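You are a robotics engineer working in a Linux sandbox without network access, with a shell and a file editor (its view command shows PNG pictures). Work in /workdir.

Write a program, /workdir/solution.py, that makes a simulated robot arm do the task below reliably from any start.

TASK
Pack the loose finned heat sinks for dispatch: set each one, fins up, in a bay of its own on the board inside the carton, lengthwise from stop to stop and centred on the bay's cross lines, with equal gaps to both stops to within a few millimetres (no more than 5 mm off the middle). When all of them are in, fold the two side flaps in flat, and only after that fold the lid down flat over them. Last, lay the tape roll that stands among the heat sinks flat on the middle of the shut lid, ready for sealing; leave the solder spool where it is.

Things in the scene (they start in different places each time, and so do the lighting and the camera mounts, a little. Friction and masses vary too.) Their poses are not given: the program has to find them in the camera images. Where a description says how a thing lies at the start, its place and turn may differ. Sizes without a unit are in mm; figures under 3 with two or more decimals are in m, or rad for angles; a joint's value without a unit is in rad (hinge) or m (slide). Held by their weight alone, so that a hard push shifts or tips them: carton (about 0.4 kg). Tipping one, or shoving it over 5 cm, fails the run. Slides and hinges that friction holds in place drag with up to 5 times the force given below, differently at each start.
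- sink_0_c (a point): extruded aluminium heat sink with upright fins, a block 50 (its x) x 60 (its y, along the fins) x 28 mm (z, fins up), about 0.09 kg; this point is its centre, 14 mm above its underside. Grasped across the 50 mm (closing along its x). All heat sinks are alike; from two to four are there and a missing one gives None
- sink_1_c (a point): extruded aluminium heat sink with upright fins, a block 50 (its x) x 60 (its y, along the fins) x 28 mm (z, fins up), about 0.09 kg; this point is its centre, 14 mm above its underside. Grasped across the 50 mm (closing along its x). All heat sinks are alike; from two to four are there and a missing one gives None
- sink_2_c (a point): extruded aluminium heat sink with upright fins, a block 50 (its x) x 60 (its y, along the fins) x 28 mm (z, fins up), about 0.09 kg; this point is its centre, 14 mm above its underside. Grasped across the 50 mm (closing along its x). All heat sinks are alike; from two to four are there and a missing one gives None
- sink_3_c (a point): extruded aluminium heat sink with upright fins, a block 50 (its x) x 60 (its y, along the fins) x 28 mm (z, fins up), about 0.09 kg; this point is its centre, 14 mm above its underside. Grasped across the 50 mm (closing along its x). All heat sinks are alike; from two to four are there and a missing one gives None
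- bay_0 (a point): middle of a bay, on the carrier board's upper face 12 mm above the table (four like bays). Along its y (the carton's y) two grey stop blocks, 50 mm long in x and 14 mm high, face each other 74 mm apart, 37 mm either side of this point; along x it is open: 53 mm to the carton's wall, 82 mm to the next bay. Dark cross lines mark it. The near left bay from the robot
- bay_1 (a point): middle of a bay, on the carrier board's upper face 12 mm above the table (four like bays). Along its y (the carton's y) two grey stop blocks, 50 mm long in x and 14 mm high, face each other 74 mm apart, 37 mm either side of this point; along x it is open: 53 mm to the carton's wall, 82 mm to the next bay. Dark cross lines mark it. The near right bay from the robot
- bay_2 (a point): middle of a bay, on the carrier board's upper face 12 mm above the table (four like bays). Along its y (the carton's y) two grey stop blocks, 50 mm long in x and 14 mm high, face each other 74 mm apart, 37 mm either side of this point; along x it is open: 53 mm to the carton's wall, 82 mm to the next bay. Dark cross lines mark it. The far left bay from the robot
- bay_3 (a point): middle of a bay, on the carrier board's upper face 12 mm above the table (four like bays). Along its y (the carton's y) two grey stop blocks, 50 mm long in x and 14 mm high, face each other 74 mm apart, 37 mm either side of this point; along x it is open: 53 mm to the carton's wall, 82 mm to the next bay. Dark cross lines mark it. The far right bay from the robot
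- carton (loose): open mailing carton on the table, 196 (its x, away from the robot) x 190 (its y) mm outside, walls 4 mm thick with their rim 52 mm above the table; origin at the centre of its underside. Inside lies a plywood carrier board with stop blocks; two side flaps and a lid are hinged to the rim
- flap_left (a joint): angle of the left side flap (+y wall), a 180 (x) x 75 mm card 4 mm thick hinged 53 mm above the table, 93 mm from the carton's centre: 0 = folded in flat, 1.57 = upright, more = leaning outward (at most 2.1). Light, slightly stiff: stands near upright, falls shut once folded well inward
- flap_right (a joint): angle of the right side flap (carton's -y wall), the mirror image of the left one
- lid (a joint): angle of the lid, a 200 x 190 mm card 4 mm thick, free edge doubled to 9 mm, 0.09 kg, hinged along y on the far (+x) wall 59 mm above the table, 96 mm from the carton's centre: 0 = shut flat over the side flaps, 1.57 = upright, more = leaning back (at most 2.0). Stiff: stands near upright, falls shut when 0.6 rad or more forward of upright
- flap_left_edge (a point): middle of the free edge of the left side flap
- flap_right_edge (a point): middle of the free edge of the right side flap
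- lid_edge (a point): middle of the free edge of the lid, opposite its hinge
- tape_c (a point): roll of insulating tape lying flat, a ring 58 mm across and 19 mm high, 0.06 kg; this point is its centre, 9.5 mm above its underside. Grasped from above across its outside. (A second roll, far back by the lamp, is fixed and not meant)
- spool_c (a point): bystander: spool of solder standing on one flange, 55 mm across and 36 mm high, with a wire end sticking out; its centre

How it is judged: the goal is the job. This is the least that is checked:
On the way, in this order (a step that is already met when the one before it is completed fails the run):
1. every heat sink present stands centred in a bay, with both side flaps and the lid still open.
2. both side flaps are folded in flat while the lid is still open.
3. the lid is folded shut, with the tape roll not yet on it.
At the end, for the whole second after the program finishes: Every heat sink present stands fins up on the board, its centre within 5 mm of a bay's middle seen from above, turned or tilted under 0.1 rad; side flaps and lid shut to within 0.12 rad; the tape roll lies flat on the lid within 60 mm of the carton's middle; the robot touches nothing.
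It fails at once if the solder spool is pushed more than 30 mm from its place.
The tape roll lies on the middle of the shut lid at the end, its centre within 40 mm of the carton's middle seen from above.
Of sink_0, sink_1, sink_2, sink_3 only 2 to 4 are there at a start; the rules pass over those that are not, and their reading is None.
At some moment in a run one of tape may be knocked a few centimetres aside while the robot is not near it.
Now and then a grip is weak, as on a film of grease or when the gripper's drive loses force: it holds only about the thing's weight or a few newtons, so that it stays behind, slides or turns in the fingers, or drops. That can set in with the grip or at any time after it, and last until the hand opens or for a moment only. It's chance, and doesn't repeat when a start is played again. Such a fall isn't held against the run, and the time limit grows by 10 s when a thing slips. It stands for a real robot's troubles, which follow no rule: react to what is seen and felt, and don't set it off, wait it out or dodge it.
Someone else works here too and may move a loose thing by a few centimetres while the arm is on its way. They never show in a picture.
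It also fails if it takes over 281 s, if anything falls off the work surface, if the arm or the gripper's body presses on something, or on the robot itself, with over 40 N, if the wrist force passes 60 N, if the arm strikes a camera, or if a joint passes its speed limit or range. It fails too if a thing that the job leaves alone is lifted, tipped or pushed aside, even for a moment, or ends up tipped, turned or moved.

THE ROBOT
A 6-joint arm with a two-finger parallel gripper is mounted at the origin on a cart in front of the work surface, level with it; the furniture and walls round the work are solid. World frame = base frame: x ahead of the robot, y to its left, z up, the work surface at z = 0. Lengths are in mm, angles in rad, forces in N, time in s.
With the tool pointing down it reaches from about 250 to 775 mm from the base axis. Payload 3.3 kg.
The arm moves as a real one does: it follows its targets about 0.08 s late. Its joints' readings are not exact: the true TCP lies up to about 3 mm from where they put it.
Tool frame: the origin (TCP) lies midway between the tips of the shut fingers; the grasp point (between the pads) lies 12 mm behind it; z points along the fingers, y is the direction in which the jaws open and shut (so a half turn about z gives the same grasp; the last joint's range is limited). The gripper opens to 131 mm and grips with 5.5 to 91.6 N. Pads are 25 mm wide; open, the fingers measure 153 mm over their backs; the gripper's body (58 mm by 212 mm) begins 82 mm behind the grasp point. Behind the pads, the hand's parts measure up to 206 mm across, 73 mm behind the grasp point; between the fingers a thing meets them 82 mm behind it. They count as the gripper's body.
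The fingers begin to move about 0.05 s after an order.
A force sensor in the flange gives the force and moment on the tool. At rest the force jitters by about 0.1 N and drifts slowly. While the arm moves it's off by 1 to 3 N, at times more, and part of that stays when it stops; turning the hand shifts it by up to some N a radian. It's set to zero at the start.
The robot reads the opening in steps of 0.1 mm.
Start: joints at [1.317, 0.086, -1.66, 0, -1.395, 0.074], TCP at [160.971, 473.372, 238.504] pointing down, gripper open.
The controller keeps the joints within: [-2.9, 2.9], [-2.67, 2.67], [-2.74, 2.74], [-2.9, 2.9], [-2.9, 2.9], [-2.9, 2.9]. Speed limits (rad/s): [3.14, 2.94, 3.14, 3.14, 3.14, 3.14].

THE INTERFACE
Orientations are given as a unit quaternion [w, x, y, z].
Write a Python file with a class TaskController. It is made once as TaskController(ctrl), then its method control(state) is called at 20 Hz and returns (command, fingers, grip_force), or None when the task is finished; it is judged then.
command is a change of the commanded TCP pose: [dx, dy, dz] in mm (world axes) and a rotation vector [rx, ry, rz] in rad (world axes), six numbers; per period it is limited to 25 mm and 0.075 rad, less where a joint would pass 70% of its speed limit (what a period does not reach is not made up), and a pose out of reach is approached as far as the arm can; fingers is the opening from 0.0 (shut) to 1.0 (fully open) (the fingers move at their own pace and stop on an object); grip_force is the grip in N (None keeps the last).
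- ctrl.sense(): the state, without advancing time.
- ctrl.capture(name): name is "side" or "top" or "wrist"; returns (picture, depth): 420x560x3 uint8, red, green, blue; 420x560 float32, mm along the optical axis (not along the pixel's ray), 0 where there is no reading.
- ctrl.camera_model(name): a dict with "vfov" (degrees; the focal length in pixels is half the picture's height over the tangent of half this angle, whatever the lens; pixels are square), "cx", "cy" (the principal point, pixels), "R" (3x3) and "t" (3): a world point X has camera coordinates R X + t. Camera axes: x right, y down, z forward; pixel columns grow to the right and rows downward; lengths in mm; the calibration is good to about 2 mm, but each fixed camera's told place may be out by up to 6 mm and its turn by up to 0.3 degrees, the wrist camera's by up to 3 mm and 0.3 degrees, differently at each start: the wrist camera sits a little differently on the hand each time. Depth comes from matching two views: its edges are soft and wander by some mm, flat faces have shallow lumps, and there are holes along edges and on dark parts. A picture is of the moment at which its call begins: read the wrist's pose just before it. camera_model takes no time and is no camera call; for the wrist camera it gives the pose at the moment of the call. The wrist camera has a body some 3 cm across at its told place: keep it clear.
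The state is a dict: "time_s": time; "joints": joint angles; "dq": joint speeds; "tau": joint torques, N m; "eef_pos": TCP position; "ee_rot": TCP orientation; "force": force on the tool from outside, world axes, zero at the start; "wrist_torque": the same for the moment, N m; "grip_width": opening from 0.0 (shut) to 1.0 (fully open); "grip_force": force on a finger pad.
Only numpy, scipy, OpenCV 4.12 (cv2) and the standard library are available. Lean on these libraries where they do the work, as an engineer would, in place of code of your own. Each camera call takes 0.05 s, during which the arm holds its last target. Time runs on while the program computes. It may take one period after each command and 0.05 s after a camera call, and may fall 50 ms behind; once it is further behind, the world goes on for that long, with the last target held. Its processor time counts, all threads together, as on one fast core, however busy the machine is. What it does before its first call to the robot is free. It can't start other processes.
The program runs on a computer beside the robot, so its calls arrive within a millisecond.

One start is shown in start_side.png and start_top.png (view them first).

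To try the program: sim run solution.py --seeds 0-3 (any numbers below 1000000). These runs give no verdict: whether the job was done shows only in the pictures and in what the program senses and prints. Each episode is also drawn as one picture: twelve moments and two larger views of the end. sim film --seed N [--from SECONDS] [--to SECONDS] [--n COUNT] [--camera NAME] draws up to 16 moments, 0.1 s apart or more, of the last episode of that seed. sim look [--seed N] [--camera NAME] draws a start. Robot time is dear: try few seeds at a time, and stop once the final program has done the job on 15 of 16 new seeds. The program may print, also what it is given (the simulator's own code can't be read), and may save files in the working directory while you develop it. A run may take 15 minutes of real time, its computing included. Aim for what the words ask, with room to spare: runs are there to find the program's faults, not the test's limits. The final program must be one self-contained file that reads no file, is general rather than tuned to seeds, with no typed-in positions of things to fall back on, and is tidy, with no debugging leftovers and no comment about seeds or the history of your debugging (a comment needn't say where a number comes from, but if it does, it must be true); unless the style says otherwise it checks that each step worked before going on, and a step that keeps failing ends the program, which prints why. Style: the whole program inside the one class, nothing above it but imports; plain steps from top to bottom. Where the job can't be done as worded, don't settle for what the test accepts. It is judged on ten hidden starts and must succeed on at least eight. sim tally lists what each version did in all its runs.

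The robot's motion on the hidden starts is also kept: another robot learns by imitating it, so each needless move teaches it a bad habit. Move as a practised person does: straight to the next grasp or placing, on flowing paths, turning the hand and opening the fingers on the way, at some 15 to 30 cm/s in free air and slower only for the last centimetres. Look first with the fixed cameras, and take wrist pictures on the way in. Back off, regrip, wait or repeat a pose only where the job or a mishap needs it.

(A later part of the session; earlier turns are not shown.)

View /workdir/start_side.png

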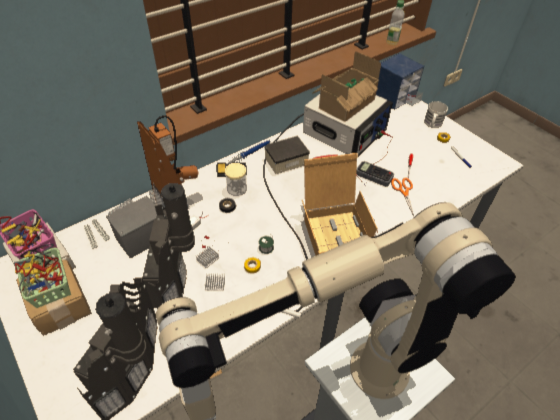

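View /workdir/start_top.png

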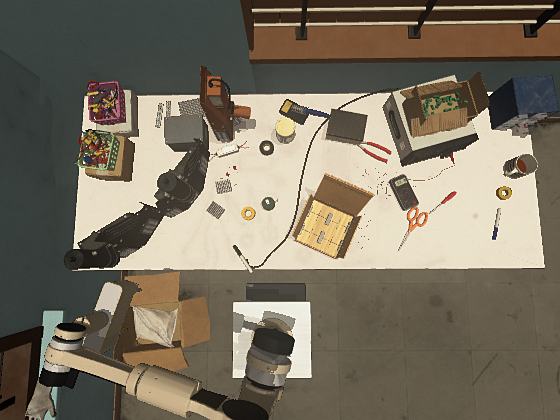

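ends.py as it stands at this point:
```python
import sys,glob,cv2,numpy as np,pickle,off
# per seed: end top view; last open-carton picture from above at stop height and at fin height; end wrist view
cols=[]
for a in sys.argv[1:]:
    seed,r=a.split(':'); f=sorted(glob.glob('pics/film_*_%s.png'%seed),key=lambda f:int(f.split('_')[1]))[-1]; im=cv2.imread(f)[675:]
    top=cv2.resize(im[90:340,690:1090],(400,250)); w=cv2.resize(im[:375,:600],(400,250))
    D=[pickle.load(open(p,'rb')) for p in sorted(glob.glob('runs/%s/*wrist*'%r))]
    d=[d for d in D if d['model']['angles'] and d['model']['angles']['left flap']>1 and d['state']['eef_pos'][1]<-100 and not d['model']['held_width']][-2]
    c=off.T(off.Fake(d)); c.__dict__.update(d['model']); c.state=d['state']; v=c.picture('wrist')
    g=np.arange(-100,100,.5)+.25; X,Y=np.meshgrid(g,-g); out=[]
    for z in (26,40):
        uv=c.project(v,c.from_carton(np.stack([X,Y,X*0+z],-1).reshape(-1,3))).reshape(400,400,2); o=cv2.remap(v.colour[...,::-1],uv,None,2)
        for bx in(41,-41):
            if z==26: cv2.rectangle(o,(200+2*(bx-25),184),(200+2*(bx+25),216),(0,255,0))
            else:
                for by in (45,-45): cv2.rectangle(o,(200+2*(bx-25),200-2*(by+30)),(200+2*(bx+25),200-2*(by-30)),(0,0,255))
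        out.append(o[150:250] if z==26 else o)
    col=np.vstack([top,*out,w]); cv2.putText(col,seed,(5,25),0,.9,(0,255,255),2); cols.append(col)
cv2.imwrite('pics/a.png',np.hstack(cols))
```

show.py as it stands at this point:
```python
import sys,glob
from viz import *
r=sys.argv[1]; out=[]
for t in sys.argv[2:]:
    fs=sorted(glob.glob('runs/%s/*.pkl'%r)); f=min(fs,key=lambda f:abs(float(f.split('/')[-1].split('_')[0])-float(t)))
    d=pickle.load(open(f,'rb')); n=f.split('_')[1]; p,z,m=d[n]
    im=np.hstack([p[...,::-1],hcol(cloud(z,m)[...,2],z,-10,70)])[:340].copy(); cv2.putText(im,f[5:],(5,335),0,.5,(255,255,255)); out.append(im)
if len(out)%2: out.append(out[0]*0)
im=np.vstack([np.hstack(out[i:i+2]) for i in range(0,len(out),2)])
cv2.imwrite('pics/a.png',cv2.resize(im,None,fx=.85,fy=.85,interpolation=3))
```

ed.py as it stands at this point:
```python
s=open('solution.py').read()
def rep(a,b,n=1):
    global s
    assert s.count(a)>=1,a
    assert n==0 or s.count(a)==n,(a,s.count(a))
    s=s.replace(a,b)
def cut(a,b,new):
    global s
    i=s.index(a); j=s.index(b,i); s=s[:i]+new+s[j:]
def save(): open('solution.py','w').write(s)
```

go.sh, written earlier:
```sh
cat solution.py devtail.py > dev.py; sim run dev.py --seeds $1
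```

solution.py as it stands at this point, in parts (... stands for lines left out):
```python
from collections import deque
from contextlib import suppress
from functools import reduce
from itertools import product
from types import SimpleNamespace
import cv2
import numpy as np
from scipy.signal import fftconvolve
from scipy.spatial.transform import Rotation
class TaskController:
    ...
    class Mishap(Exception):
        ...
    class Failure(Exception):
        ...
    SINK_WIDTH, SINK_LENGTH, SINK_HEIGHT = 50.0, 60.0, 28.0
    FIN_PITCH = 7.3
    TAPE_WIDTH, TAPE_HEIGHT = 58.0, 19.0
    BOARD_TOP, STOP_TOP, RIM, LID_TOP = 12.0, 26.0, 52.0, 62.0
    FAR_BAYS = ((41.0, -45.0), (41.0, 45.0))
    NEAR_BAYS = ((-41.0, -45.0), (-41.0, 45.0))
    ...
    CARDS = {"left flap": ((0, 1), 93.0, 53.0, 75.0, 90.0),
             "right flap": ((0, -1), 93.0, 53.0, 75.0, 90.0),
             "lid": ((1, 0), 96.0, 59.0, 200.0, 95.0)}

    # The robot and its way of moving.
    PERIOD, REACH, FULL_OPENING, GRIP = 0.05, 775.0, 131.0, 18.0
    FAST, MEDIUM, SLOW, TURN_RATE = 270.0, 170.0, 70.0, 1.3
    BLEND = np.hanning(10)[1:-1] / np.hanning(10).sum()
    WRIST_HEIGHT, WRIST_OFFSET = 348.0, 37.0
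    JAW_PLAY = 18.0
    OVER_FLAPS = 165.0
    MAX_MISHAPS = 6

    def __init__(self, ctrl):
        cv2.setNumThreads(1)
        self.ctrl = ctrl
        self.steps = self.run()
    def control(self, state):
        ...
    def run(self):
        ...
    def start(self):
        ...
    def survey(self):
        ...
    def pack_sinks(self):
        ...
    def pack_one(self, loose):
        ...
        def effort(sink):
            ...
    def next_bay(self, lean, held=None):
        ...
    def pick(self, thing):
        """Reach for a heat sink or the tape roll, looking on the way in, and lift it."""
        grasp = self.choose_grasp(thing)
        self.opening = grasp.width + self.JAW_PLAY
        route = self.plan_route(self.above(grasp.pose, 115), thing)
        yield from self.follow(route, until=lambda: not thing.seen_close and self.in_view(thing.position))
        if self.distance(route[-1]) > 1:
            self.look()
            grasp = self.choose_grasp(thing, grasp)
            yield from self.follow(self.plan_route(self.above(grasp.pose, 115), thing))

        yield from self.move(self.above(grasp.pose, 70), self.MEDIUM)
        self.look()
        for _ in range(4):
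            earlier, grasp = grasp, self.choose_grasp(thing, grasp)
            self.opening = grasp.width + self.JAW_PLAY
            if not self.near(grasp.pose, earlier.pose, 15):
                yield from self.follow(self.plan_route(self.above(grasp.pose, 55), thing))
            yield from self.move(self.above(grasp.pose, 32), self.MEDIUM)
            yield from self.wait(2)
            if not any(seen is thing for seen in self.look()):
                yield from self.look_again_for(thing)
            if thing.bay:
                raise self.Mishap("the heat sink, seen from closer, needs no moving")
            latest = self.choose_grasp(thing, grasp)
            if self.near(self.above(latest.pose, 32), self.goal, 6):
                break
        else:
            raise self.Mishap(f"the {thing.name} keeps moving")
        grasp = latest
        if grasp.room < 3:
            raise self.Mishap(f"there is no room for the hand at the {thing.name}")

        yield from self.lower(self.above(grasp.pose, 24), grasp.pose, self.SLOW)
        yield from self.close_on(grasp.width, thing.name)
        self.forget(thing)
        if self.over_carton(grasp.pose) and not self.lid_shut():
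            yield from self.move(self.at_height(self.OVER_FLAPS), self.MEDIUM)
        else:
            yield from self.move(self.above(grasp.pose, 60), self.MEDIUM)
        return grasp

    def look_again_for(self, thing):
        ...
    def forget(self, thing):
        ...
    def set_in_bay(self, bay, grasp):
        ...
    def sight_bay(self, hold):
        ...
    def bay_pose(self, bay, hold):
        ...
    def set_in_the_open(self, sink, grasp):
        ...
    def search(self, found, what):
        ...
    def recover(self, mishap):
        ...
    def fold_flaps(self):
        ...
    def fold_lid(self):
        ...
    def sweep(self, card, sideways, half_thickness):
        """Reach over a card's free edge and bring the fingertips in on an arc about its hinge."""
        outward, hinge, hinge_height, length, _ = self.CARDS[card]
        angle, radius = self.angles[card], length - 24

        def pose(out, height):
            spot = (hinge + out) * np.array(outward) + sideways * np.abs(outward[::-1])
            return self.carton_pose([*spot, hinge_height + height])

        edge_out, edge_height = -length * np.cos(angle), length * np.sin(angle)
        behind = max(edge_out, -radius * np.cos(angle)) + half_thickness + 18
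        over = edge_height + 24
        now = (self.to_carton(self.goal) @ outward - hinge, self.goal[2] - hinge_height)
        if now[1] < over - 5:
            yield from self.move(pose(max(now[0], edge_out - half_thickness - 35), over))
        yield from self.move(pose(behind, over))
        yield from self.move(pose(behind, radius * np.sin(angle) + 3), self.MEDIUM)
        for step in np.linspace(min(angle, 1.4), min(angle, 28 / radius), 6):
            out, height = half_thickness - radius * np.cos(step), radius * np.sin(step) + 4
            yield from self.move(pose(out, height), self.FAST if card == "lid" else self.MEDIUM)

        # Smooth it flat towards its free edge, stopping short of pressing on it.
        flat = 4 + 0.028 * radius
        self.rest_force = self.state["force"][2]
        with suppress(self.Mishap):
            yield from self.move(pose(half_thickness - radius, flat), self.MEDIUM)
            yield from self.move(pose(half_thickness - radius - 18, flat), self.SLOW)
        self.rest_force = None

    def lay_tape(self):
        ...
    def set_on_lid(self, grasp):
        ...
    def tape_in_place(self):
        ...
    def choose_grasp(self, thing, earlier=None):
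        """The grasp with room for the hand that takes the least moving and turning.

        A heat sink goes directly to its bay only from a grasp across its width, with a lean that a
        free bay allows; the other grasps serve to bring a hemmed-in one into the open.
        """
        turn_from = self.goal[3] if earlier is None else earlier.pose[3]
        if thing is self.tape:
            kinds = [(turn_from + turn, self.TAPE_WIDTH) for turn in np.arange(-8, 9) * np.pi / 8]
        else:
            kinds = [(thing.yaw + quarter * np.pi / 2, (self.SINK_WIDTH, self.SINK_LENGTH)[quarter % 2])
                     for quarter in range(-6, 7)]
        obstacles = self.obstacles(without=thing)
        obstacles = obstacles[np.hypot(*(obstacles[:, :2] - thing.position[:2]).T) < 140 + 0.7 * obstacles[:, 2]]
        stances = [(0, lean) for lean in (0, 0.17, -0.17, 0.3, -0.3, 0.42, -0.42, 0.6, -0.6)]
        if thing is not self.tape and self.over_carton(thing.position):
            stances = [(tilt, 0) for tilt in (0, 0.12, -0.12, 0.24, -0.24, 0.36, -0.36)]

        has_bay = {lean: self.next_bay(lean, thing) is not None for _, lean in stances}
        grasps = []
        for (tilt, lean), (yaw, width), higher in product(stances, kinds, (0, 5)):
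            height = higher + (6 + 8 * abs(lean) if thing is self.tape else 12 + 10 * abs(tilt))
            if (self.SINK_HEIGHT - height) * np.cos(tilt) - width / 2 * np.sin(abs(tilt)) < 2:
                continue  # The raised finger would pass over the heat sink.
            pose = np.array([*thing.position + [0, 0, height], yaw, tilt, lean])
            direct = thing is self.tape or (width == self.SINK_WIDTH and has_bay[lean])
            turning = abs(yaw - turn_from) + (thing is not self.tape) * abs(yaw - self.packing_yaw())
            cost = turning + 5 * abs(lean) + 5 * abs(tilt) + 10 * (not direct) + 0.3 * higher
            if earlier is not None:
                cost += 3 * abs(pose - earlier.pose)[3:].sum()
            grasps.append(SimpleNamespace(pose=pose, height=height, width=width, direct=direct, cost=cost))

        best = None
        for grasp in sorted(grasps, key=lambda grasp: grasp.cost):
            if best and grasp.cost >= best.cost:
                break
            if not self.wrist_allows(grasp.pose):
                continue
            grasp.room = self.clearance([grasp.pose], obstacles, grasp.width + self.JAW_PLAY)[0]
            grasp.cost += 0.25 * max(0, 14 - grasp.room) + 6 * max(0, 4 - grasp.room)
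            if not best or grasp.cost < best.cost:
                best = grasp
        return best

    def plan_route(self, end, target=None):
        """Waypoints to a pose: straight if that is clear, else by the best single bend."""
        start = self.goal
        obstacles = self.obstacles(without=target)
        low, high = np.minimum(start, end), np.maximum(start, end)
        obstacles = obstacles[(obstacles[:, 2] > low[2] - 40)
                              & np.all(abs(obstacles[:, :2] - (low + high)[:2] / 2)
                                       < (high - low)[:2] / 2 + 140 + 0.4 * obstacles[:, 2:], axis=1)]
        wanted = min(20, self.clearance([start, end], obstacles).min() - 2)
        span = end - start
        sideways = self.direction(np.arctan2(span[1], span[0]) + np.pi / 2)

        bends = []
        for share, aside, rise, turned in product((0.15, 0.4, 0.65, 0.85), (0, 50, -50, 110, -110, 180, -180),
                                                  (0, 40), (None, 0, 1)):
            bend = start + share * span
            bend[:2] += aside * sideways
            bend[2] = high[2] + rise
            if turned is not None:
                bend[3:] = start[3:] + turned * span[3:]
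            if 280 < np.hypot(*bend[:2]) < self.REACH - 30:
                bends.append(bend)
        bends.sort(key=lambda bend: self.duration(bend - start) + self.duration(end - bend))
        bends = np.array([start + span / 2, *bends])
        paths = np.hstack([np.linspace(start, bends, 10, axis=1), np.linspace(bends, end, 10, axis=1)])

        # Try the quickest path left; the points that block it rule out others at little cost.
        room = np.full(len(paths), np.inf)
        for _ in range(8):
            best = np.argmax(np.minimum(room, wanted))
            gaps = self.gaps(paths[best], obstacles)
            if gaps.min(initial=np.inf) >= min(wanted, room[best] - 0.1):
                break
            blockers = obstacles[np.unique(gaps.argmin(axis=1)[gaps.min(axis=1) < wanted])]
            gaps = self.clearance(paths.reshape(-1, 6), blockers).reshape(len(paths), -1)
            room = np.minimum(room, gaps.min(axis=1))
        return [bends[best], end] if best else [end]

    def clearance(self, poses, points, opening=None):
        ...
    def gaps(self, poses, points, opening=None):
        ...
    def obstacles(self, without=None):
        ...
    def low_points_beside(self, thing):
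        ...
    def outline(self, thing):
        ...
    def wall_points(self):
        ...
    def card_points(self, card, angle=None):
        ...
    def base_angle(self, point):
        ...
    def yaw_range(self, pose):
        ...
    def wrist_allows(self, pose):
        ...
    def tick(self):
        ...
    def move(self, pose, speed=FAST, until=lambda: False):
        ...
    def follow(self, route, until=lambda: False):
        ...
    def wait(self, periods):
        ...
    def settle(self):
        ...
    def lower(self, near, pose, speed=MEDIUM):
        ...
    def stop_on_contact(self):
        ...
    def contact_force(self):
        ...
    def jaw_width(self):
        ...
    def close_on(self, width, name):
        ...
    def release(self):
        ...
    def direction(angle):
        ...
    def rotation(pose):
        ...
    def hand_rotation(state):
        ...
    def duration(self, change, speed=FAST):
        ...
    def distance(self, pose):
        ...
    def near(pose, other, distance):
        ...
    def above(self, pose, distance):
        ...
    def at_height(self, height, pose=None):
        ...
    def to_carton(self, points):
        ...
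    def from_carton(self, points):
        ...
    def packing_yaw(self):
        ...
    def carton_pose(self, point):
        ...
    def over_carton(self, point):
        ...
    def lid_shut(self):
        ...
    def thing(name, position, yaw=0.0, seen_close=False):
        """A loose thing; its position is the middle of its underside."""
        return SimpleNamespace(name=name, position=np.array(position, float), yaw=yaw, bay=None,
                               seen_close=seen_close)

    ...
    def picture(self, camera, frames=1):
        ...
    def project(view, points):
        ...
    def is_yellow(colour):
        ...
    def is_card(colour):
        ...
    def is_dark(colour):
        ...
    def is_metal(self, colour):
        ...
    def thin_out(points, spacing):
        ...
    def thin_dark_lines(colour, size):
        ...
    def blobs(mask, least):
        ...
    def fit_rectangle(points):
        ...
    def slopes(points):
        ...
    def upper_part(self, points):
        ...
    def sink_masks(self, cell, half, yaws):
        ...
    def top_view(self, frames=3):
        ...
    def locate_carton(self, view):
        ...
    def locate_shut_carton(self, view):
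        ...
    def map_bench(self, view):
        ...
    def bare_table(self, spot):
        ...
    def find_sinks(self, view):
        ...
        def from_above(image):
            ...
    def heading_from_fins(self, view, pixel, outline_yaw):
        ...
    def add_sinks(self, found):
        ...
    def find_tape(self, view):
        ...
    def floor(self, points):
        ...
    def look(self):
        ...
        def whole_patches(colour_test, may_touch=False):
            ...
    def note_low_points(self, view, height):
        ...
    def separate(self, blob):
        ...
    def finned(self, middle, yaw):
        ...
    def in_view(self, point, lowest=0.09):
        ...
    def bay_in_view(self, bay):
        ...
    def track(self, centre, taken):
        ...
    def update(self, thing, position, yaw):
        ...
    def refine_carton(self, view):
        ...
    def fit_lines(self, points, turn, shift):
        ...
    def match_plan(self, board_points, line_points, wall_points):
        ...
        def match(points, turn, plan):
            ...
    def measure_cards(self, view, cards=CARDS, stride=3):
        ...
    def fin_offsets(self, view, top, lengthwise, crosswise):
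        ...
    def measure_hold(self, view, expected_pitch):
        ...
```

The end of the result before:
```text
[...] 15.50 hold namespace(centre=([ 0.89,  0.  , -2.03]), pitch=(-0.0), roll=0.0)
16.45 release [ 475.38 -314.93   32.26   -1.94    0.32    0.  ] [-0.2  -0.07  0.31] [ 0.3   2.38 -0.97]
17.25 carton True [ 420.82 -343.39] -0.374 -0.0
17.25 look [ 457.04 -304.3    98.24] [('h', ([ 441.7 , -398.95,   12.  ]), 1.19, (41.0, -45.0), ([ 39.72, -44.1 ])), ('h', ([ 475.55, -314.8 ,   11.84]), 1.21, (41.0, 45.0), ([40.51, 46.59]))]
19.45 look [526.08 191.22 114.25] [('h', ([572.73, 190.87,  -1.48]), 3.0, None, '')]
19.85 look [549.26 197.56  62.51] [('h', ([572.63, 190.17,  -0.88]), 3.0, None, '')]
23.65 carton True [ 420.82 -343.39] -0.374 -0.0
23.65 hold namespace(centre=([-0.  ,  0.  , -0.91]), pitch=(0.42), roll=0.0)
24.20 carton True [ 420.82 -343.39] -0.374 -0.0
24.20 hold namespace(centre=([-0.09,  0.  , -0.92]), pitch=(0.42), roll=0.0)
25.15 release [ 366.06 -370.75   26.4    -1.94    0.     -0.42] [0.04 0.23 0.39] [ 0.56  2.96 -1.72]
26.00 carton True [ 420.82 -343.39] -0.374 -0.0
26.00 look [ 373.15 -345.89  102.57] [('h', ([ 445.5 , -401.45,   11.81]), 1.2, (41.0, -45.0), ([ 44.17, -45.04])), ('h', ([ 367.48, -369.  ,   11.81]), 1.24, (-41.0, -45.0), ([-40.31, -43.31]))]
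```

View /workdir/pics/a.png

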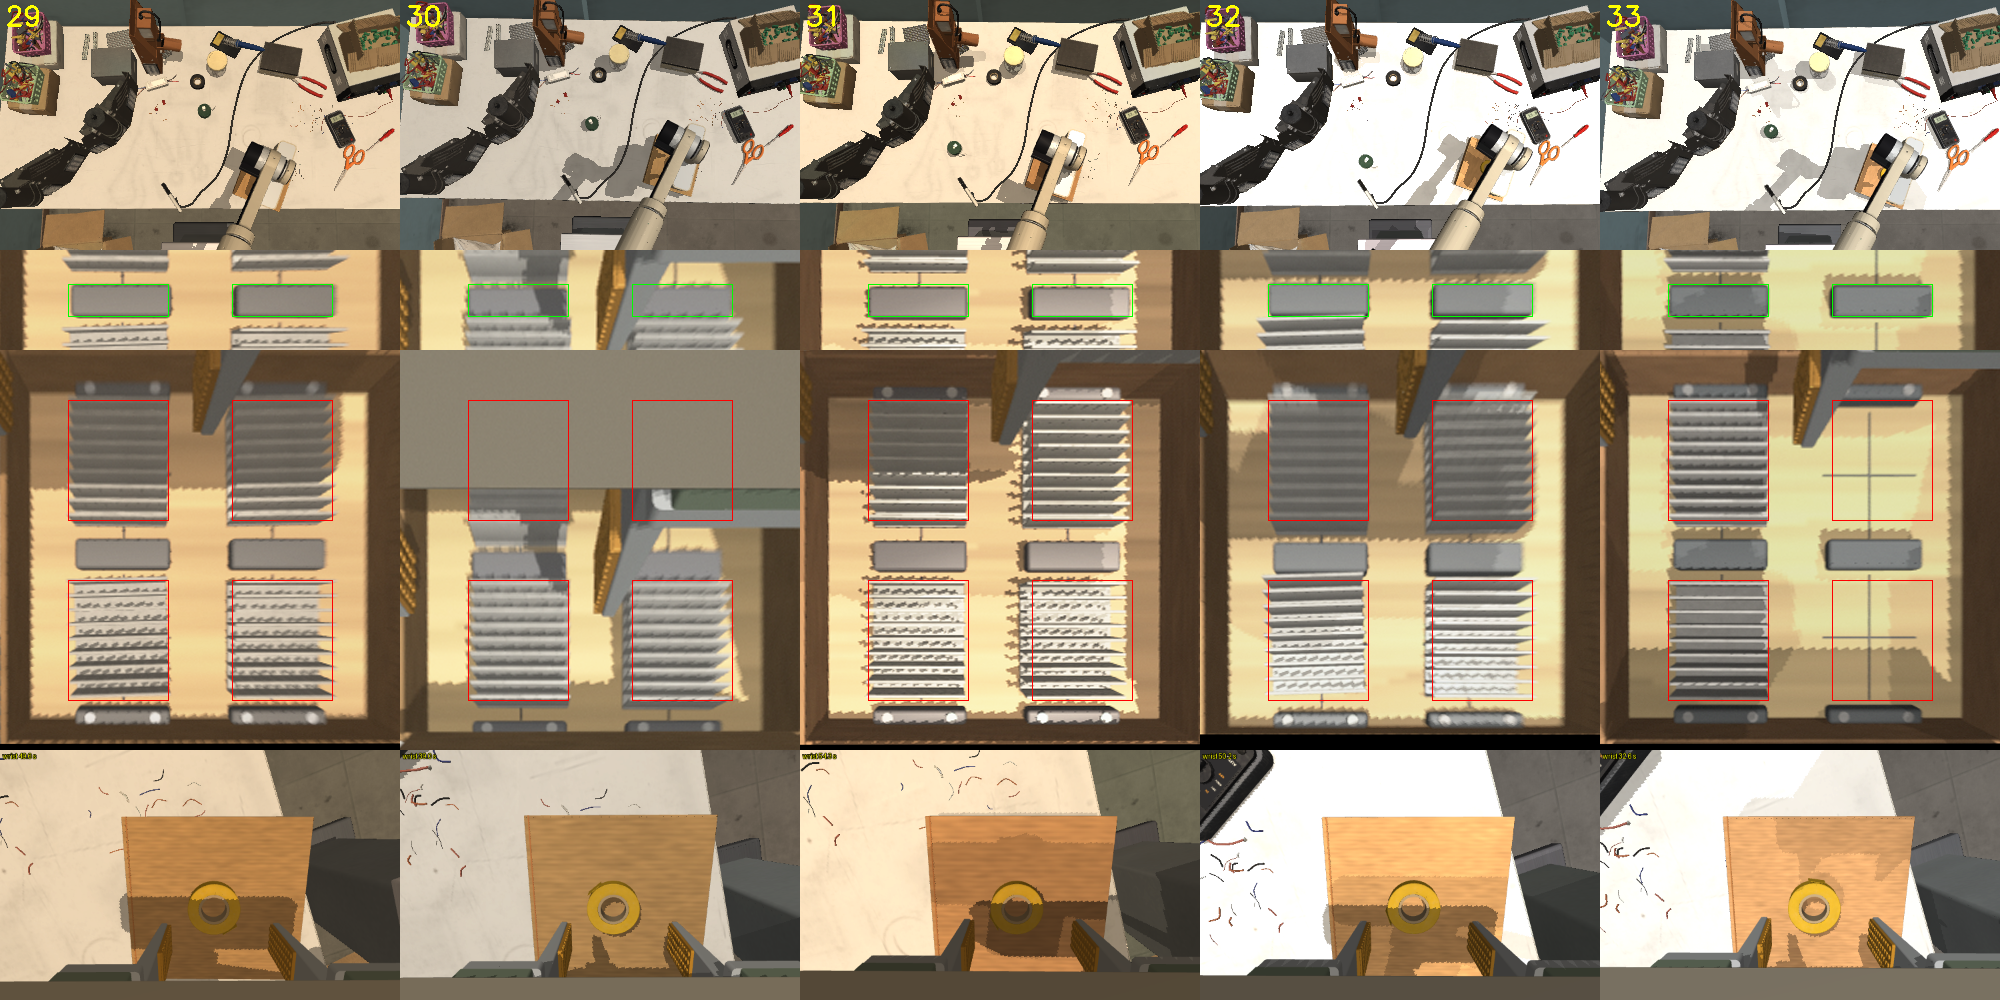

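```bash
cd /workdir && sh go.sh 34-38 | tee out.txt; python3 ends.py $(python3 -c "
import re;t=open('out.txt').read();print(*[a+':'+b for a,b in re.findall(r'seed (\d+): .*?runs/(r\d+)',t,re.S)])")
```

View /workdir/pics/a.png

```text
seed 34: ran (30.31 s, 0.26 s of it while the program computed)
  peaks (forces smoothed over 0.04 s; joint_speed as a share of its limit): {'wrist_N': 3.86, 'joint_speed': 0.44}
  printed:
    runs/r044
    Done: heat sinks packed, carton shut, tape roll on the lid.
    n 2 err [array([ 0.46,  0.07, -0.01]), array([ 0.61,  0.85, -0.01])] tape [-0.51 -0.62] [0.01 0.   0.02]
seed 35: ran (64.78 s, 0.18 s of it while the program computed)
  peaks (forces smoothed over 0.04 s; joint_speed as a share of its limit): {'wrist_N': 26.71, 'joint_speed': 0.46}; upsets: ['sink_0 was moved 22 mm at 1.4 s']
  printed:
    runs/r046
    14.5 s: there is no room for the hand at the heat sink
    19.2 s: the load slipped out of the fingers
    36.6 s: there is no room for the hand at the heat sink
    Done: heat sinks packed, carton shut, tape roll on the lid.
    n 4 err [array([-0.39,  0.09, -0.  ]), array([-0.43,  0.5 ,  0.01]), array([ 0.6 , -0.02,  0.01]), array([0.91, 0.37, 0.01])] tape [0.98 0.1 ] [0.03 0.02 0.02]
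seed 36: ran (31.79 s, 0.29 s of it while the program computed)
  peaks (forces smoothed over 0.04 s; joint_speed as a share of its limit): {'wrist_N': 3.85, 'joint_speed': 0.37}
  printed:
    runs/r045
    Done: heat sinks packed, carton shut, tape roll on the lid.
    n 2 err [array([ 0.99, -0.92,  0.  ]), array([0.27, 0.22, 0.  ])] tape [-0.15 -0.22] [-0.   -0.    0.03]
seed 37: ran (44.88 s, 0.07 s of it while the program computed)
  peaks (forces smoothed over 0.04 s; joint_speed as a share of its limit): {'wrist_N': 3.87, 'joint_speed': 0.4}
  printed:
    runs/r047
    12.9 s: the load slipped out of the fingers
    15.8 s: the load slipped out of the fingers
    Done: heat sinks packed, carton shut, tape roll on the lid.
    n 3 err [array([-0.74,  0.32,  0.02]), array([ 0.43,  0.49, -0.01]), array([ 0.64,  0.56, -0.  ])] tape [-0.98 -0.61] [-0.01 -0.02  0.03]
seed 38: ran (47.25 s)
  peaks (forces smoothed over 0.04 s; joint_speed as a share of its limit): {'wrist_N': 4.01, 'joint_speed': 0.36}; upsets: ['sink_0 was moved 34 mm at 2.6 s']
  printed:
    runs/r048
    Done: heat sinks packed, carton shut, tape roll on the lid.
    n 4 err [array([-1.37,  1.12,  0.02]), array([-2.  ,  2.23, -0.01]), array([-0.37,  1.45,  0.  ]), array([ 0.36,  0.63, -0.01])] tape [-1.04 -0.94] [-0.01 -0.02  0.  ]
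seed 34 drawn, picture: /workdir/pics/film_58_34.png
seed 35 drawn, picture: /workdir/pics/film_58_35.png
seed 36 drawn, picture: /workdir/pics/film_58_36.png
seed 37 drawn, picture: /workdir/pics/film_58_37.png
seed 38 drawn, picture: /workdir/pics/film_58_38.png
5 run
```

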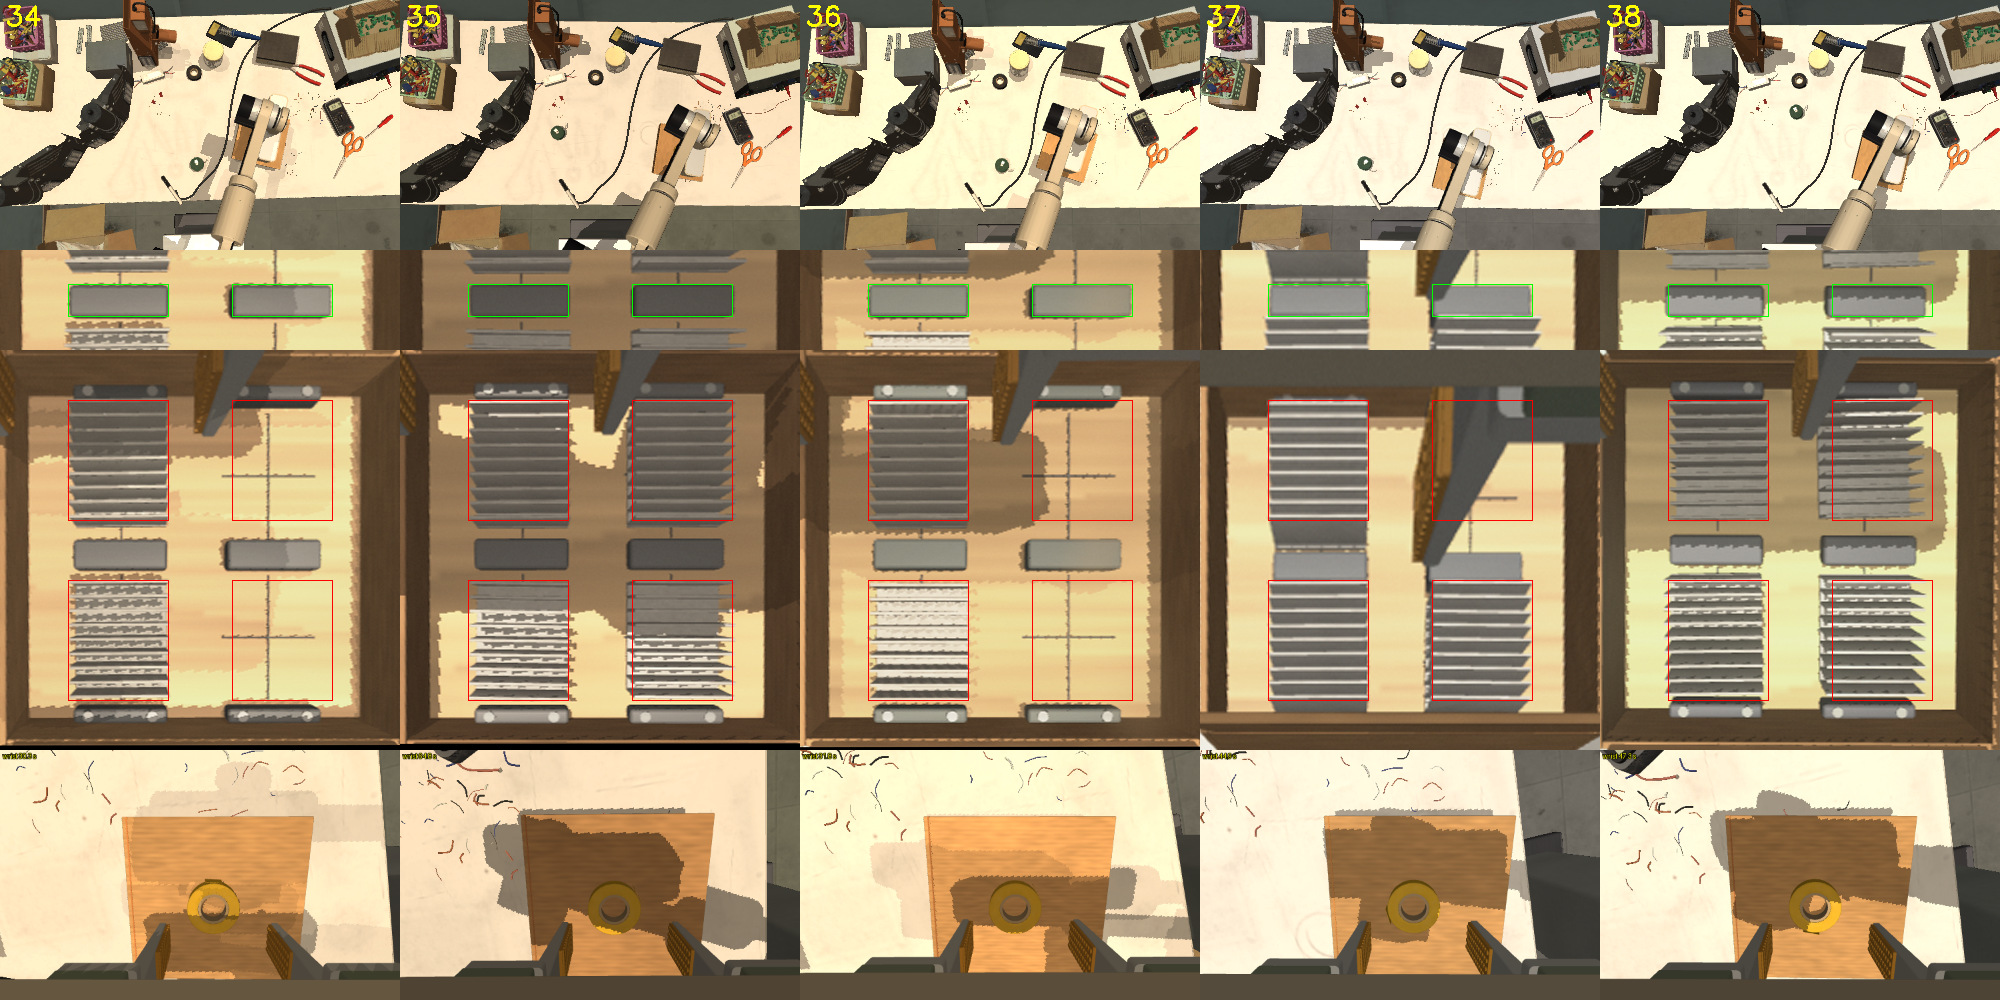

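```bash
cd /workdir && grep -vE "cards|carton|hold" runs/r046/log.txt | awk '$1<1||($1>9&&$1<46)' | sed 's/array//g;s/np.float64//g' | cut -c1-270;  python3 - <<'EOF'
import numpy as np
a=np.loadtxt('/workdir/runs/r046/traj.txt'); F=np.linalg.norm(a[:,13:16],axis=1)
for i in np.flatnonzero(F>7): print(a[i,0],a[i,1:10],a[i,13:17])
EOF
python3 show.py r046 14.0 14.5 36.1 36.6
```

View /workdir/pics/a.png

```text
0.00 survey [ 487.48 -316.89   -0.14] {'left flap': 2.1, 'right flap': (1.8630271718496934), 'lid': (1.7691031552006569)} [(([420.,  81.,   0.]), (0.96)), (([464., 173.,   0.]), (2.88)), (([652.,  -7.,   0.]), (0.13)), (([652., 141.,   0.]), (1.27))] [484.3   17.21   0.
0.00 route [([420.  ,  81.  , 127.  ,   0.96,   0.  ,   0.  ])] 0.012
10.88 look [644.01 114.33 122.57] [('h', ([653.54, 137.84,  -2.8 ]), 1.27, None, '')]
10.88 route [([653.54, 137.84,  64.2 ,  -1.87,   0.  ,   0.  ])] 0.012
11.33 look [653.09 135.77  62.41] [('h', ([653.46, 137.88,  -2.94]), 1.25, None, '')]
11.33 route [([662.3 , 134.98,  63.27,  -0.32,   0.  ,   0.17])] 0.008
12.83 look [663.32 135.8   58.78] [('h', ([646.74, 136.35,  -2.24]), 1.26, None, '')]
12.83 route [([646.74, 136.35,  64.76,  -1.88,   0.  ,   0.  ])] 0.008
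14.33 look [647.81 136.84  59.97] [('h', ([653.26, 137.35,  -3.04]), 1.26, None, '')]
14.53 look [648.32 136.99  48.95] [('h', ([653.46, 137.52,  -2.99]), 1.25, None, '')]
14.53 MISHAP there is no room for the hand at the heat sink
15.38 look [654.26 138.35 111.49] [('h', ([653.23, 137.94,  -3.35]), 1.26, None, '')]
15.38 route [([652.  ,  -7.  , 127.  ,   0.13,   0.  ,   0.  ])] 0.004
16.13 look [654.47  98.39 115.84] [('h', ([659.95,  -6.22,  -3.49]), 0.13, None, '')]
16.13 route [([659.95,  -6.22, 123.51,   0.13,   0.  ,   0.  ])] 0.012
17.28 look [659.59  -1.05 121.16] [('h', ([648.99, 137.66,  -3.23]), 1.24, None, ''), ('h', ([657.88,  -7.74,  -3.23]), 0.12, None, '')]
17.63 look [659.82  -5.18  70.51] [('h', ([649.1 , 136.64,  -2.92]), 1.25, None, ''), ('h', ([658.1 ,  -8.15,  -2.92]), 0.11, None, '')]
18.53 close [658.1   -8.15   9.08   0.11   0.     0.  ]
18.78 closed 49.82753468516543
19.13 picked namespace(pose=([658.1 ,  -8.15,   9.08,   0.11,   0.  ,   0.  ]), height=12, width=50.0, direct=True, cost=(1.9023891370319803), room=(60.357398986816406))
19.13 route [([ 533.87, -160.71,  175.  ,   -1.1 ,    0.22,    0.  ]), ([ 537.02, -274.67,  175.  ,   -1.75,    0.34,    0.  ])] 0.048
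19.23 MISHAP the load slipped out of the fingers
19.83 look [656.74 -11.75 110.97] [('h', ([649.46, 136.87,  -3.19]), 1.25, None, ''), ('h', ([657.92,  -6.63,  -3.19]), 0.11, None, '')]
19.83 route [([657.92,  -6.63, 123.81,   0.11,   0.  ,   0.  ])] 0.012
20.18 look [656.81  -8.01 113.05] [('h', ([649.64, 137.08,  -3.18]), 1.26, None, ''), ('h', ([658.21,  -6.98,  -3.18]), 0.11, None, '')]
20.53 look [659.54  -5.94  71.24] [('h', ([649.68, 136.75,  -2.93]), 1.26, None, ''), ('h', ([658.04,  -7.5 ,  -2.93]), 0.11, None, '')]
21.58 close [658.04  -7.5    9.07   0.11   0.     0.  ]
21.83 closed 49.82753468516543
22.18 picked namespace(pose=([658.04,  -7.5 ,   9.07,   0.11,   0.  ,   0.  ]), height=12, width=50.0, direct=True, cost=(1.873029017725861), room=(60.81462860107422))
22.18 route [([ 533.83, -160.53,  175.  ,   -1.1 ,    0.22,    0.  ]), ([ 537.02, -274.67,  175.  ,   -1.75,    0.34,    0.  ])] 0.056
23.38 route [([ 537.32, -273.31,  175.  ,   -1.75,    0.34,    0.  ])] 0.008
25.08 release [ 536.31 -273.73   28.78   -1.75    0.34    0.  ] [ 0.21 -0.2   0.32] [-0.99  2.74 -1.18]
25.88 look [ 515.5  -268.9    96.46] [('h', ([ 521.77, -364.08,    8.48]), 1.4, (41.0, -45.0), ([ 40.61, -44.91])), ('h', ([ 537.6 , -275.06,    8.23]), 1.39, (41.0, 45.0), ([40.57, 45.5 ]))]
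25.88 route [([ 492.11, -204.36,  165.  ,   -1.52,    0.29,   -0.03]), ([446.33, 152.34, 122.02,  -0.27,   0.  ,  -0.17])] 0.036
27.78 look [447.01 141.31 118.12] [('t', ([479.97,  15.76,  -4.79]), 0.0, None, ''), ('h', ([462.08, 150.38,  -4.79]), 2.88, None, '')]
27.78 route [([462.08, 150.38,  62.21,  -0.27,   0.  ,   0.  ])] 0.012
28.23 look [459.37 150.2   59.55] [('t', ([479.77,  15.37,  -3.62]), 0.0, None, ''), ('h', ([462.31, 149.97,  -3.62]), 2.89, None, '')]
29.13 close [462.31 149.97   8.38  -0.25   0.     0.  ]
29.38 closed 49.953361792956244
29.73 picked namespace(pose=([462.31, 149.97,   8.38,  -0.25,   0.  ,   0.  ]), height=12, width=50.0, direct=True, cost=(1.562838764690517), room=(22.457626342773438))
29.73 route [([ 448.73, -174.91,  175.  ,   -1.22,    0.  ,    0.  ]), ([ 441.41, -349.85,  175.  ,   -1.75,    0.  ,    0.  ])] 0.028
31.43 route [([ 441.6 , -348.77,  175.  ,   -1.75,    0.  ,    0.  ])] 0.004
33.13 release [ 441.57 -348.94   21.01   -1.75    0.      0.  ] [-0.5  -0.36 -0.06] [-0.75  2.54 -0.98]
33.93 look [ 440.29 -347.83   92.66] [('h', ([ 442.  , -349.97,    8.3 ]), 1.38, (-41.0, -45.0), ([-40.4 , -45.02]))]
33.93 route [([649.68, 136.75, 124.07,  -1.88,   0.  ,   0.  ])] 0.008
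36.18 look [646.87 129.67 121.85] [('h', ([653.45, 138.02,  -3.47]), 1.25, None, '')]
36.58 look [651.15 136.94  63.65] [('h', ([653.39, 137.87,  -3.11]), 1.24, None, '')]
36.58 MISHAP there is no room for the hand at the heat sink
37.43 look [654.27 138.07 111.12] [('h', ([653.43, 138.29,  -3.39]), 1.25, None, '')]
37.43 route [([671.87, 132.09, 121.95,  -0.32,   0.  ,   0.17])] 0.012
38.93 look [671.61 135.1  118.03] [('h', ([645.86, 136.79,  -2.65]), 1.3, None, '')]
39.33 look [658.86 135.53  64.67] [('h', ([647.35, 135.81,  -2.29]), 1.24, None, '')]
40.23 close [647.35 135.81   9.71  -0.33   0.     0.17]
40.48 closed 59.893703308431164
40.83 picked namespace(pose=([647.35, 135.81,   9.71,  -0.33,   0.  ,   0.17]), height=12, width=60.0, direct=False, cost=(12.47768886776282), room=(19.396038055419922))
40.83 route [([656.96,  92.56,  70.35,  -0.33,   0.  ,   0.17])] 0.004
42.03 release [647.35  95.81  11.21  -0.33   0.     0.17] [ 0.13 -0.63  0.2 ] [-0.64  1.29 -0.17]
42.63 route [([647.35,  95.81, 127.  ,  -1.9 ,   0.  ,   0.  ])] 0.012
44.08 look [650.75  95.84 124.64] [('t', ([484.22,  18.83,  -3.44]), 0.0, None, ''), ('h', ([653.58,  97.45,  -3.44]), 1.25, None, '')]
44.48 look [649.61  96.14  64.75] [('h', ([653.64,  96.54,  -3.13]), 1.25, None, '')]
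45.38 close [653.64  96.54   8.87  -1.89   0.     0.  ]
45.63 closed 49.82753468516543
45.98 picked namespace(pose=([653.64,  96.54,   8.87,  -1.89,   0.  ,   0.  ]), height=12, width=50.0, direct=True, cost=(0.15372674963430177), room=(16.458194732666016))
45.98 route [([ 486.67, -207.57,  175.  ,   -1.77,    0.  ,    0.  ]), ([ 457.2 , -261.24,  175.  ,   -1.75,    0.  ,    0.  ])] 0.024
51.833 [ 477.29  -261.666   54.049  474.791 -274.106   57.909   -1.749    0.
    0.   ] [ 5.071 18.723 32.655 67.947]
51.883 [ 477.431 -263.962   54.448  473.525 -281.148   62.371   -1.749    0.
    0.   ] [ 1.688 11.805  9.264 68.072]
53.833 [ 459.862 -355.627   54.415  462.022 -346.279   59.209   -1.749    0.
    0.   ] [-3.56  -7.823 11.682 67.947]
53.883 [ 460.376 -354.497   54.58   463.142 -341.327   65.189   -1.749    0.
    0.   ] [-3.265 -7.078  7.442 67.947]
```

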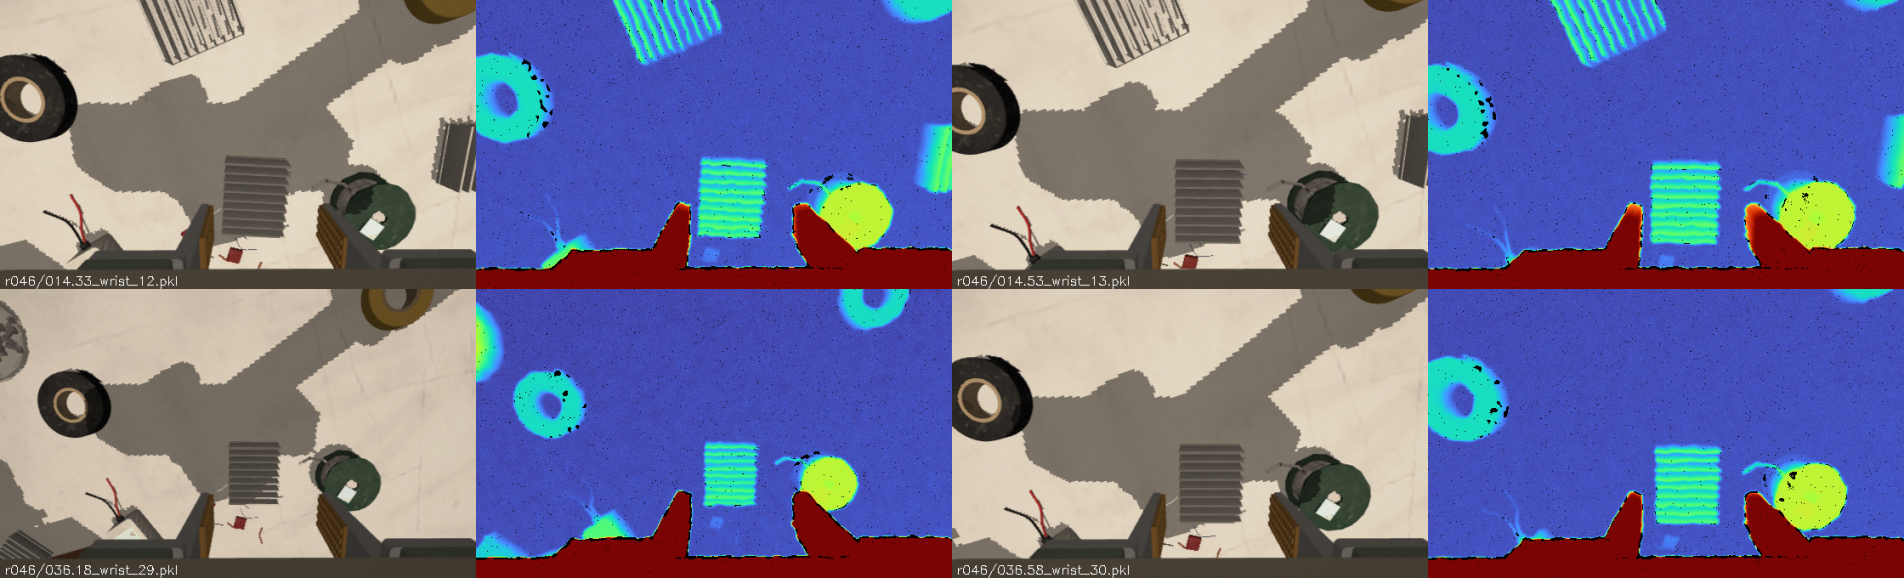

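```bash
cd /workdir && awk '$1>51.2&&$1<52.2' runs/r046/traj.txt | cut -d' ' -f1-7,14-16; grep -E "cards|carton" runs/r046/log.txt | tail -5; python3 - <<'EOF'
import numpy as np,glob,re
for r in sorted(glob.glob('/workdir/runs/r0*'))[23:]:
    a=np.loadtxt(r+'/traj.txt'); L=[l for l in open(r+'/log.txt') if ' carton ' in l and 'MISH' not in l][-1]; t=float(L.split()[0]); lev=float(L.split()[-1])
    s=a[(a[:,0]>t)&(a[:,0]<t+4.6)]; print(r[-4:],lev,'minz-level %.1f'%(s[:,3].min()-lev),'target %.1f'%(s[:,6].min()-lev),'F %.0f'%np.ptp(s[:,15]))
EOF
```

```text
51.233 487.638 -193.115 101.432 485.083 -216.819 99.979 0.481 3.769 -1.05
51.283 485.016 -201.776 99.666 483.647 -224.809 97.249 -1.208 4.232 -0.414
51.333 483.363 -210.841 98.582 482.349 -232.037 93.225 -0.536 3.436 0.985
51.383 482.259 -219.602 97.003 481.221 -238.312 87.933 -1.123 1.969 -0.139
51.433 481.471 -227.72 94.179 480.284 -243.531 81.546 -0.725 2.776 1.658
51.483 480.879 -234.939 89.841 479.525 -247.753 74.519 -0.743 2.5 1.269
51.533 480.311 -241.06 84.098 478.9 -251.23 67.658 -2.139 1.754 0.438
51.583 480.099 -246.143 77.632 478.343 -254.332 61.843 -0.76 1.758 -0.001
51.633 480.33 -250.371 71.124 477.792 -257.401 57.682 -1.093 2.035 -0.137
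51.683 480.422 -253.839 65.005 477.211 -260.636 55.293 0.143 1.735 0.451
51.733 479.728 -256.71 59.709 476.564 -264.233 54.536 0.605 2.705 -1.203
51.783 478.487 -259.421 55.923 475.785 -268.572 55.37 -0.249 2.455 -1.045
51.833 477.29 -261.666 54.049 474.791 -274.106 57.909 5.071 18.723 32.655
51.883 477.431 -263.962 54.448 473.525 -281.148 62.371 1.688 11.805 9.264
51.933 476.748 -269.293 55.659 471.989 -289.698 68.757 0.738 3.632 -0.825
51.983 474.497 -275.799 58.353 470.244 -299.414 76.631 -1.177 4.49 -1.91
52.033 471.907 -283.685 63.396 468.383 -309.772 85.324 -0.776 4.074 -1.018
52.083 470.087 -293.279 70.326 466.489 -320.313 94.249 0.593 4.006 -1.85
52.133 468.634 -303.821 78.41 464.595 -330.853 103.174 1.282 3.321 -0.935
52.183 467.049 -314.69 87.242 462.702 -341.393 112.099 0.596 3.576 0.078
47.38 carton True [ 488.15 -312.83] -0.178 -4.3
48.08 carton True [ 488.15 -312.83] -0.178 -4.3
50.08 carton True [ 488.15 -312.83] -0.178 -4.3
54.28 cards [0.03 0.02 1.76]
57.38 cards [0.03 0.02 0.02]
r023 0.9 minz-level 57.4 target 58.9 F 7
r024 1.8 minz-level 56.2 target 58.9 F 7
r025 1.9 minz-level 56.9 target 58.8 F 6
r026 2.7 minz-level 57.6 target 58.9 F 7
r027 2.4 minz-level 57.6 target 58.9 F 7
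r028 2.8 minz-level 57.9 target 58.9 F 7
r029 -1.0 minz-level 58.0 target 58.9 F 7
r030 -1.8 minz-level 57.0 target 58.9 F 8
r031 0.7 minz-level 57.5 target 58.9 F 7
r032 -0.1 minz-level 57.5 target 58.9 F 8
r033 2.3 minz-level 57.9 target 58.9 F 6
r034 0.4 minz-level 57.0 target 58.9 F 6
r035 -0.9 minz-level 57.2 target 58.8 F 6
r036 -0.3 minz-level 57.1 target 58.9 F 6
r037 0.8 minz-level 57.1 target 58.8 F 7
r038 -1.2 minz-level 57.3 target 58.9 F 7
r039 -0.2 minz-level 57.2 target 58.9 F 7
r040 -0.2 minz-level 58.0 target 58.9 F 7
r041 0.4 minz-level 57.9 target 58.9 F 6
r042 1.0 minz-level 56.9 target 58.8 F 6
r043 -0.1 minz-level 56.9 target 58.9 F 6
r044 -0.0 minz-level 57.1 target 58.9 F 8
r045 -1.5 minz-level 57.2 target 58.8 F 6
r046 -4.3 minz-level 58.3 target 58.8 F 36
r047 -0.7 minz-level 57.5 target 58.9 F 6
r048 1.5 minz-level 56.9 target 58.9 F 6
```

```bash
cd /workdir && cat > p23.py <<'EOF'
from ed import *
rep('flat = 4 + 0.028 * radius','flat = 7 + 0.011 * radius')
rep('''            grasp = self.choose_grasp(thing, grasp)
            yield from self.follow(self.plan_route(self.above(grasp.pose, 115), thing))''','''            grasp = self.revise_grasp(thing, grasp)
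            yield from self.follow(self.plan_route(self.above(grasp.pose, 115), thing))''')
rep('earlier, grasp = grasp, self.choose_grasp(thing, grasp)','earlier, grasp = grasp, self.revise_grasp(thing, grasp)')
rep('''            latest = self.choose_grasp(thing, grasp)
            if self.near(self.above(latest.pose, 32), self.goal, 6):
                break
''','''            latest = self.revise_grasp(thing, grasp)
            if self.near(self.above(latest.pose, 32), self.goal, 6):
                break
''')
rep('''        if grasp.room < 3:
''','''        if grasp.room < self.LEAST_ROOM:
''')
rep('''    JAW_PLAY = 18.0
''','''    JAW_PLAY, LEAST_ROOM = 18.0, 3.0
''')
rep('''            if earlier is not None:
                cost += 3''','''            cost += 12 * any(abs(np.sin(yaw - other)) < 0.2 for other in thing.yaws_given_up)
            if earlier is not None:
                cost += 3''')
rep('''            grasp.cost += 0.25 * max(0, 14 - grasp.room) + 6 * max(0, 4 - grasp.room)
''','''            grasp.cost += 0.25 * max(0, 14 - grasp.room) + 6 * max(0, 4 - grasp.room)
            grasp.cost += 30 * (grasp.room < self.LEAST_ROOM)
''')
rep('''    def plan_route(''','''    def revise_grasp(self, thing, earlier):
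        """Choose again after a look, and remember a direction given up, as thin obstacles come and go."""
        grasp = self.choose_grasp(thing, earlier)
        if abs(np.sin(grasp.pose[3] - earlier.pose[3])) > 0.5:
            thing.yaws_given_up.append(earlier.pose[3])
        return grasp

    def plan_route(''')
rep('''                               seen_close=seen_close)''','''                               seen_close=seen_close, yaws_given_up=[])''')
save()
EOF
python3 p23.py; sed -n 152,198p solution.py; awk 'length>115{print FILENAME": "FNR": "length}' solution.py; md5sum solution.py; sh go.sh 35
```

```text

    def pick(self, thing):
        """Reach for a heat sink or the tape roll, looking on the way in, and lift it."""
        grasp = self.choose_grasp(thing)
        self.opening = grasp.width + self.JAW_PLAY
        route = self.plan_route(self.above(grasp.pose, 115), thing)
        yield from self.follow(route, until=lambda: not thing.seen_close and self.in_view(thing.position))
        if self.distance(route[-1]) > 1:
            self.look()
            grasp = self.revise_grasp(thing, grasp)
            yield from self.follow(self.plan_route(self.above(grasp.pose, 115), thing))

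        yield from self.move(self.above(grasp.pose, 70), self.MEDIUM)
        self.look()
        for _ in range(4):
            earlier, grasp = grasp, self.revise_grasp(thing, grasp)
            self.opening = grasp.width + self.JAW_PLAY
            if not self.near(grasp.pose, earlier.pose, 15):
                yield from self.follow(self.plan_route(self.above(grasp.pose, 55), thing))
            yield from self.move(self.above(grasp.pose, 32), self.MEDIUM)
            yield from self.wait(2)
            if not any(seen is thing for seen in self.look()):
                yield from self.look_again_for(thing)
            if thing.bay:
                raise self.Mishap("the heat sink, seen from closer, needs no moving")
            latest = self.revise_grasp(thing, grasp)
            if self.near(self.above(latest.pose, 32), self.goal, 6):
                break
        else:
            raise self.Mishap(f"the {thing.name} keeps moving")
        grasp = latest
        if grasp.room < self.LEAST_ROOM:
            raise self.Mishap(f"there is no room for the hand at the {thing.name}")

        yield from self.lower(self.above(grasp.pose, 24), grasp.pose, self.SLOW)
        yield from self.close_on(grasp.width, thing.name)
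        self.forget(thing)
        if self.over_carton(grasp.pose) and not self.lid_shut():
            yield from self.move(self.at_height(self.OVER_FLAPS), self.MEDIUM)
        else:
            yield from self.move(self.above(grasp.pose, 60), self.MEDIUM)
        return grasp

    def look_again_for(self, thing):
        """Take a wider look for a thing that the last picture did not show whole."""
        yield from self.move(self.at_height(self.OVER_FLAPS if self.over_carton(self.goal) else 120))
        self.opening = self.FULL_OPENING
36974550ed0269db086859ea410cad76  solution.py
seed 35: ran (54.65 s, 0.05 s of it while the program computed)
  peaks (forces smoothed over 0.04 s; joint_speed as a share of its limit): {'wrist_N': 15.89, 'joint_speed': 0.46}; upsets: ['sink_0 was moved 22 mm at 1.2 s']
  printed:
    runs/r049
    Done: heat sinks packed, carton shut, tape roll on the lid.
    n 4 err [array([-1.66,  0.01,  0.02]), array([-0.08,  0.01, -0.  ]), array([ 0.6 , -0.16, -0.  ]), array([1.34, 0.07, 0.01])] tape [1.01 0.25] [ 0.01 -0.    0.02]
seed 35 drawn, picture: /workdir/pics/film_59_35.png
1 run
```

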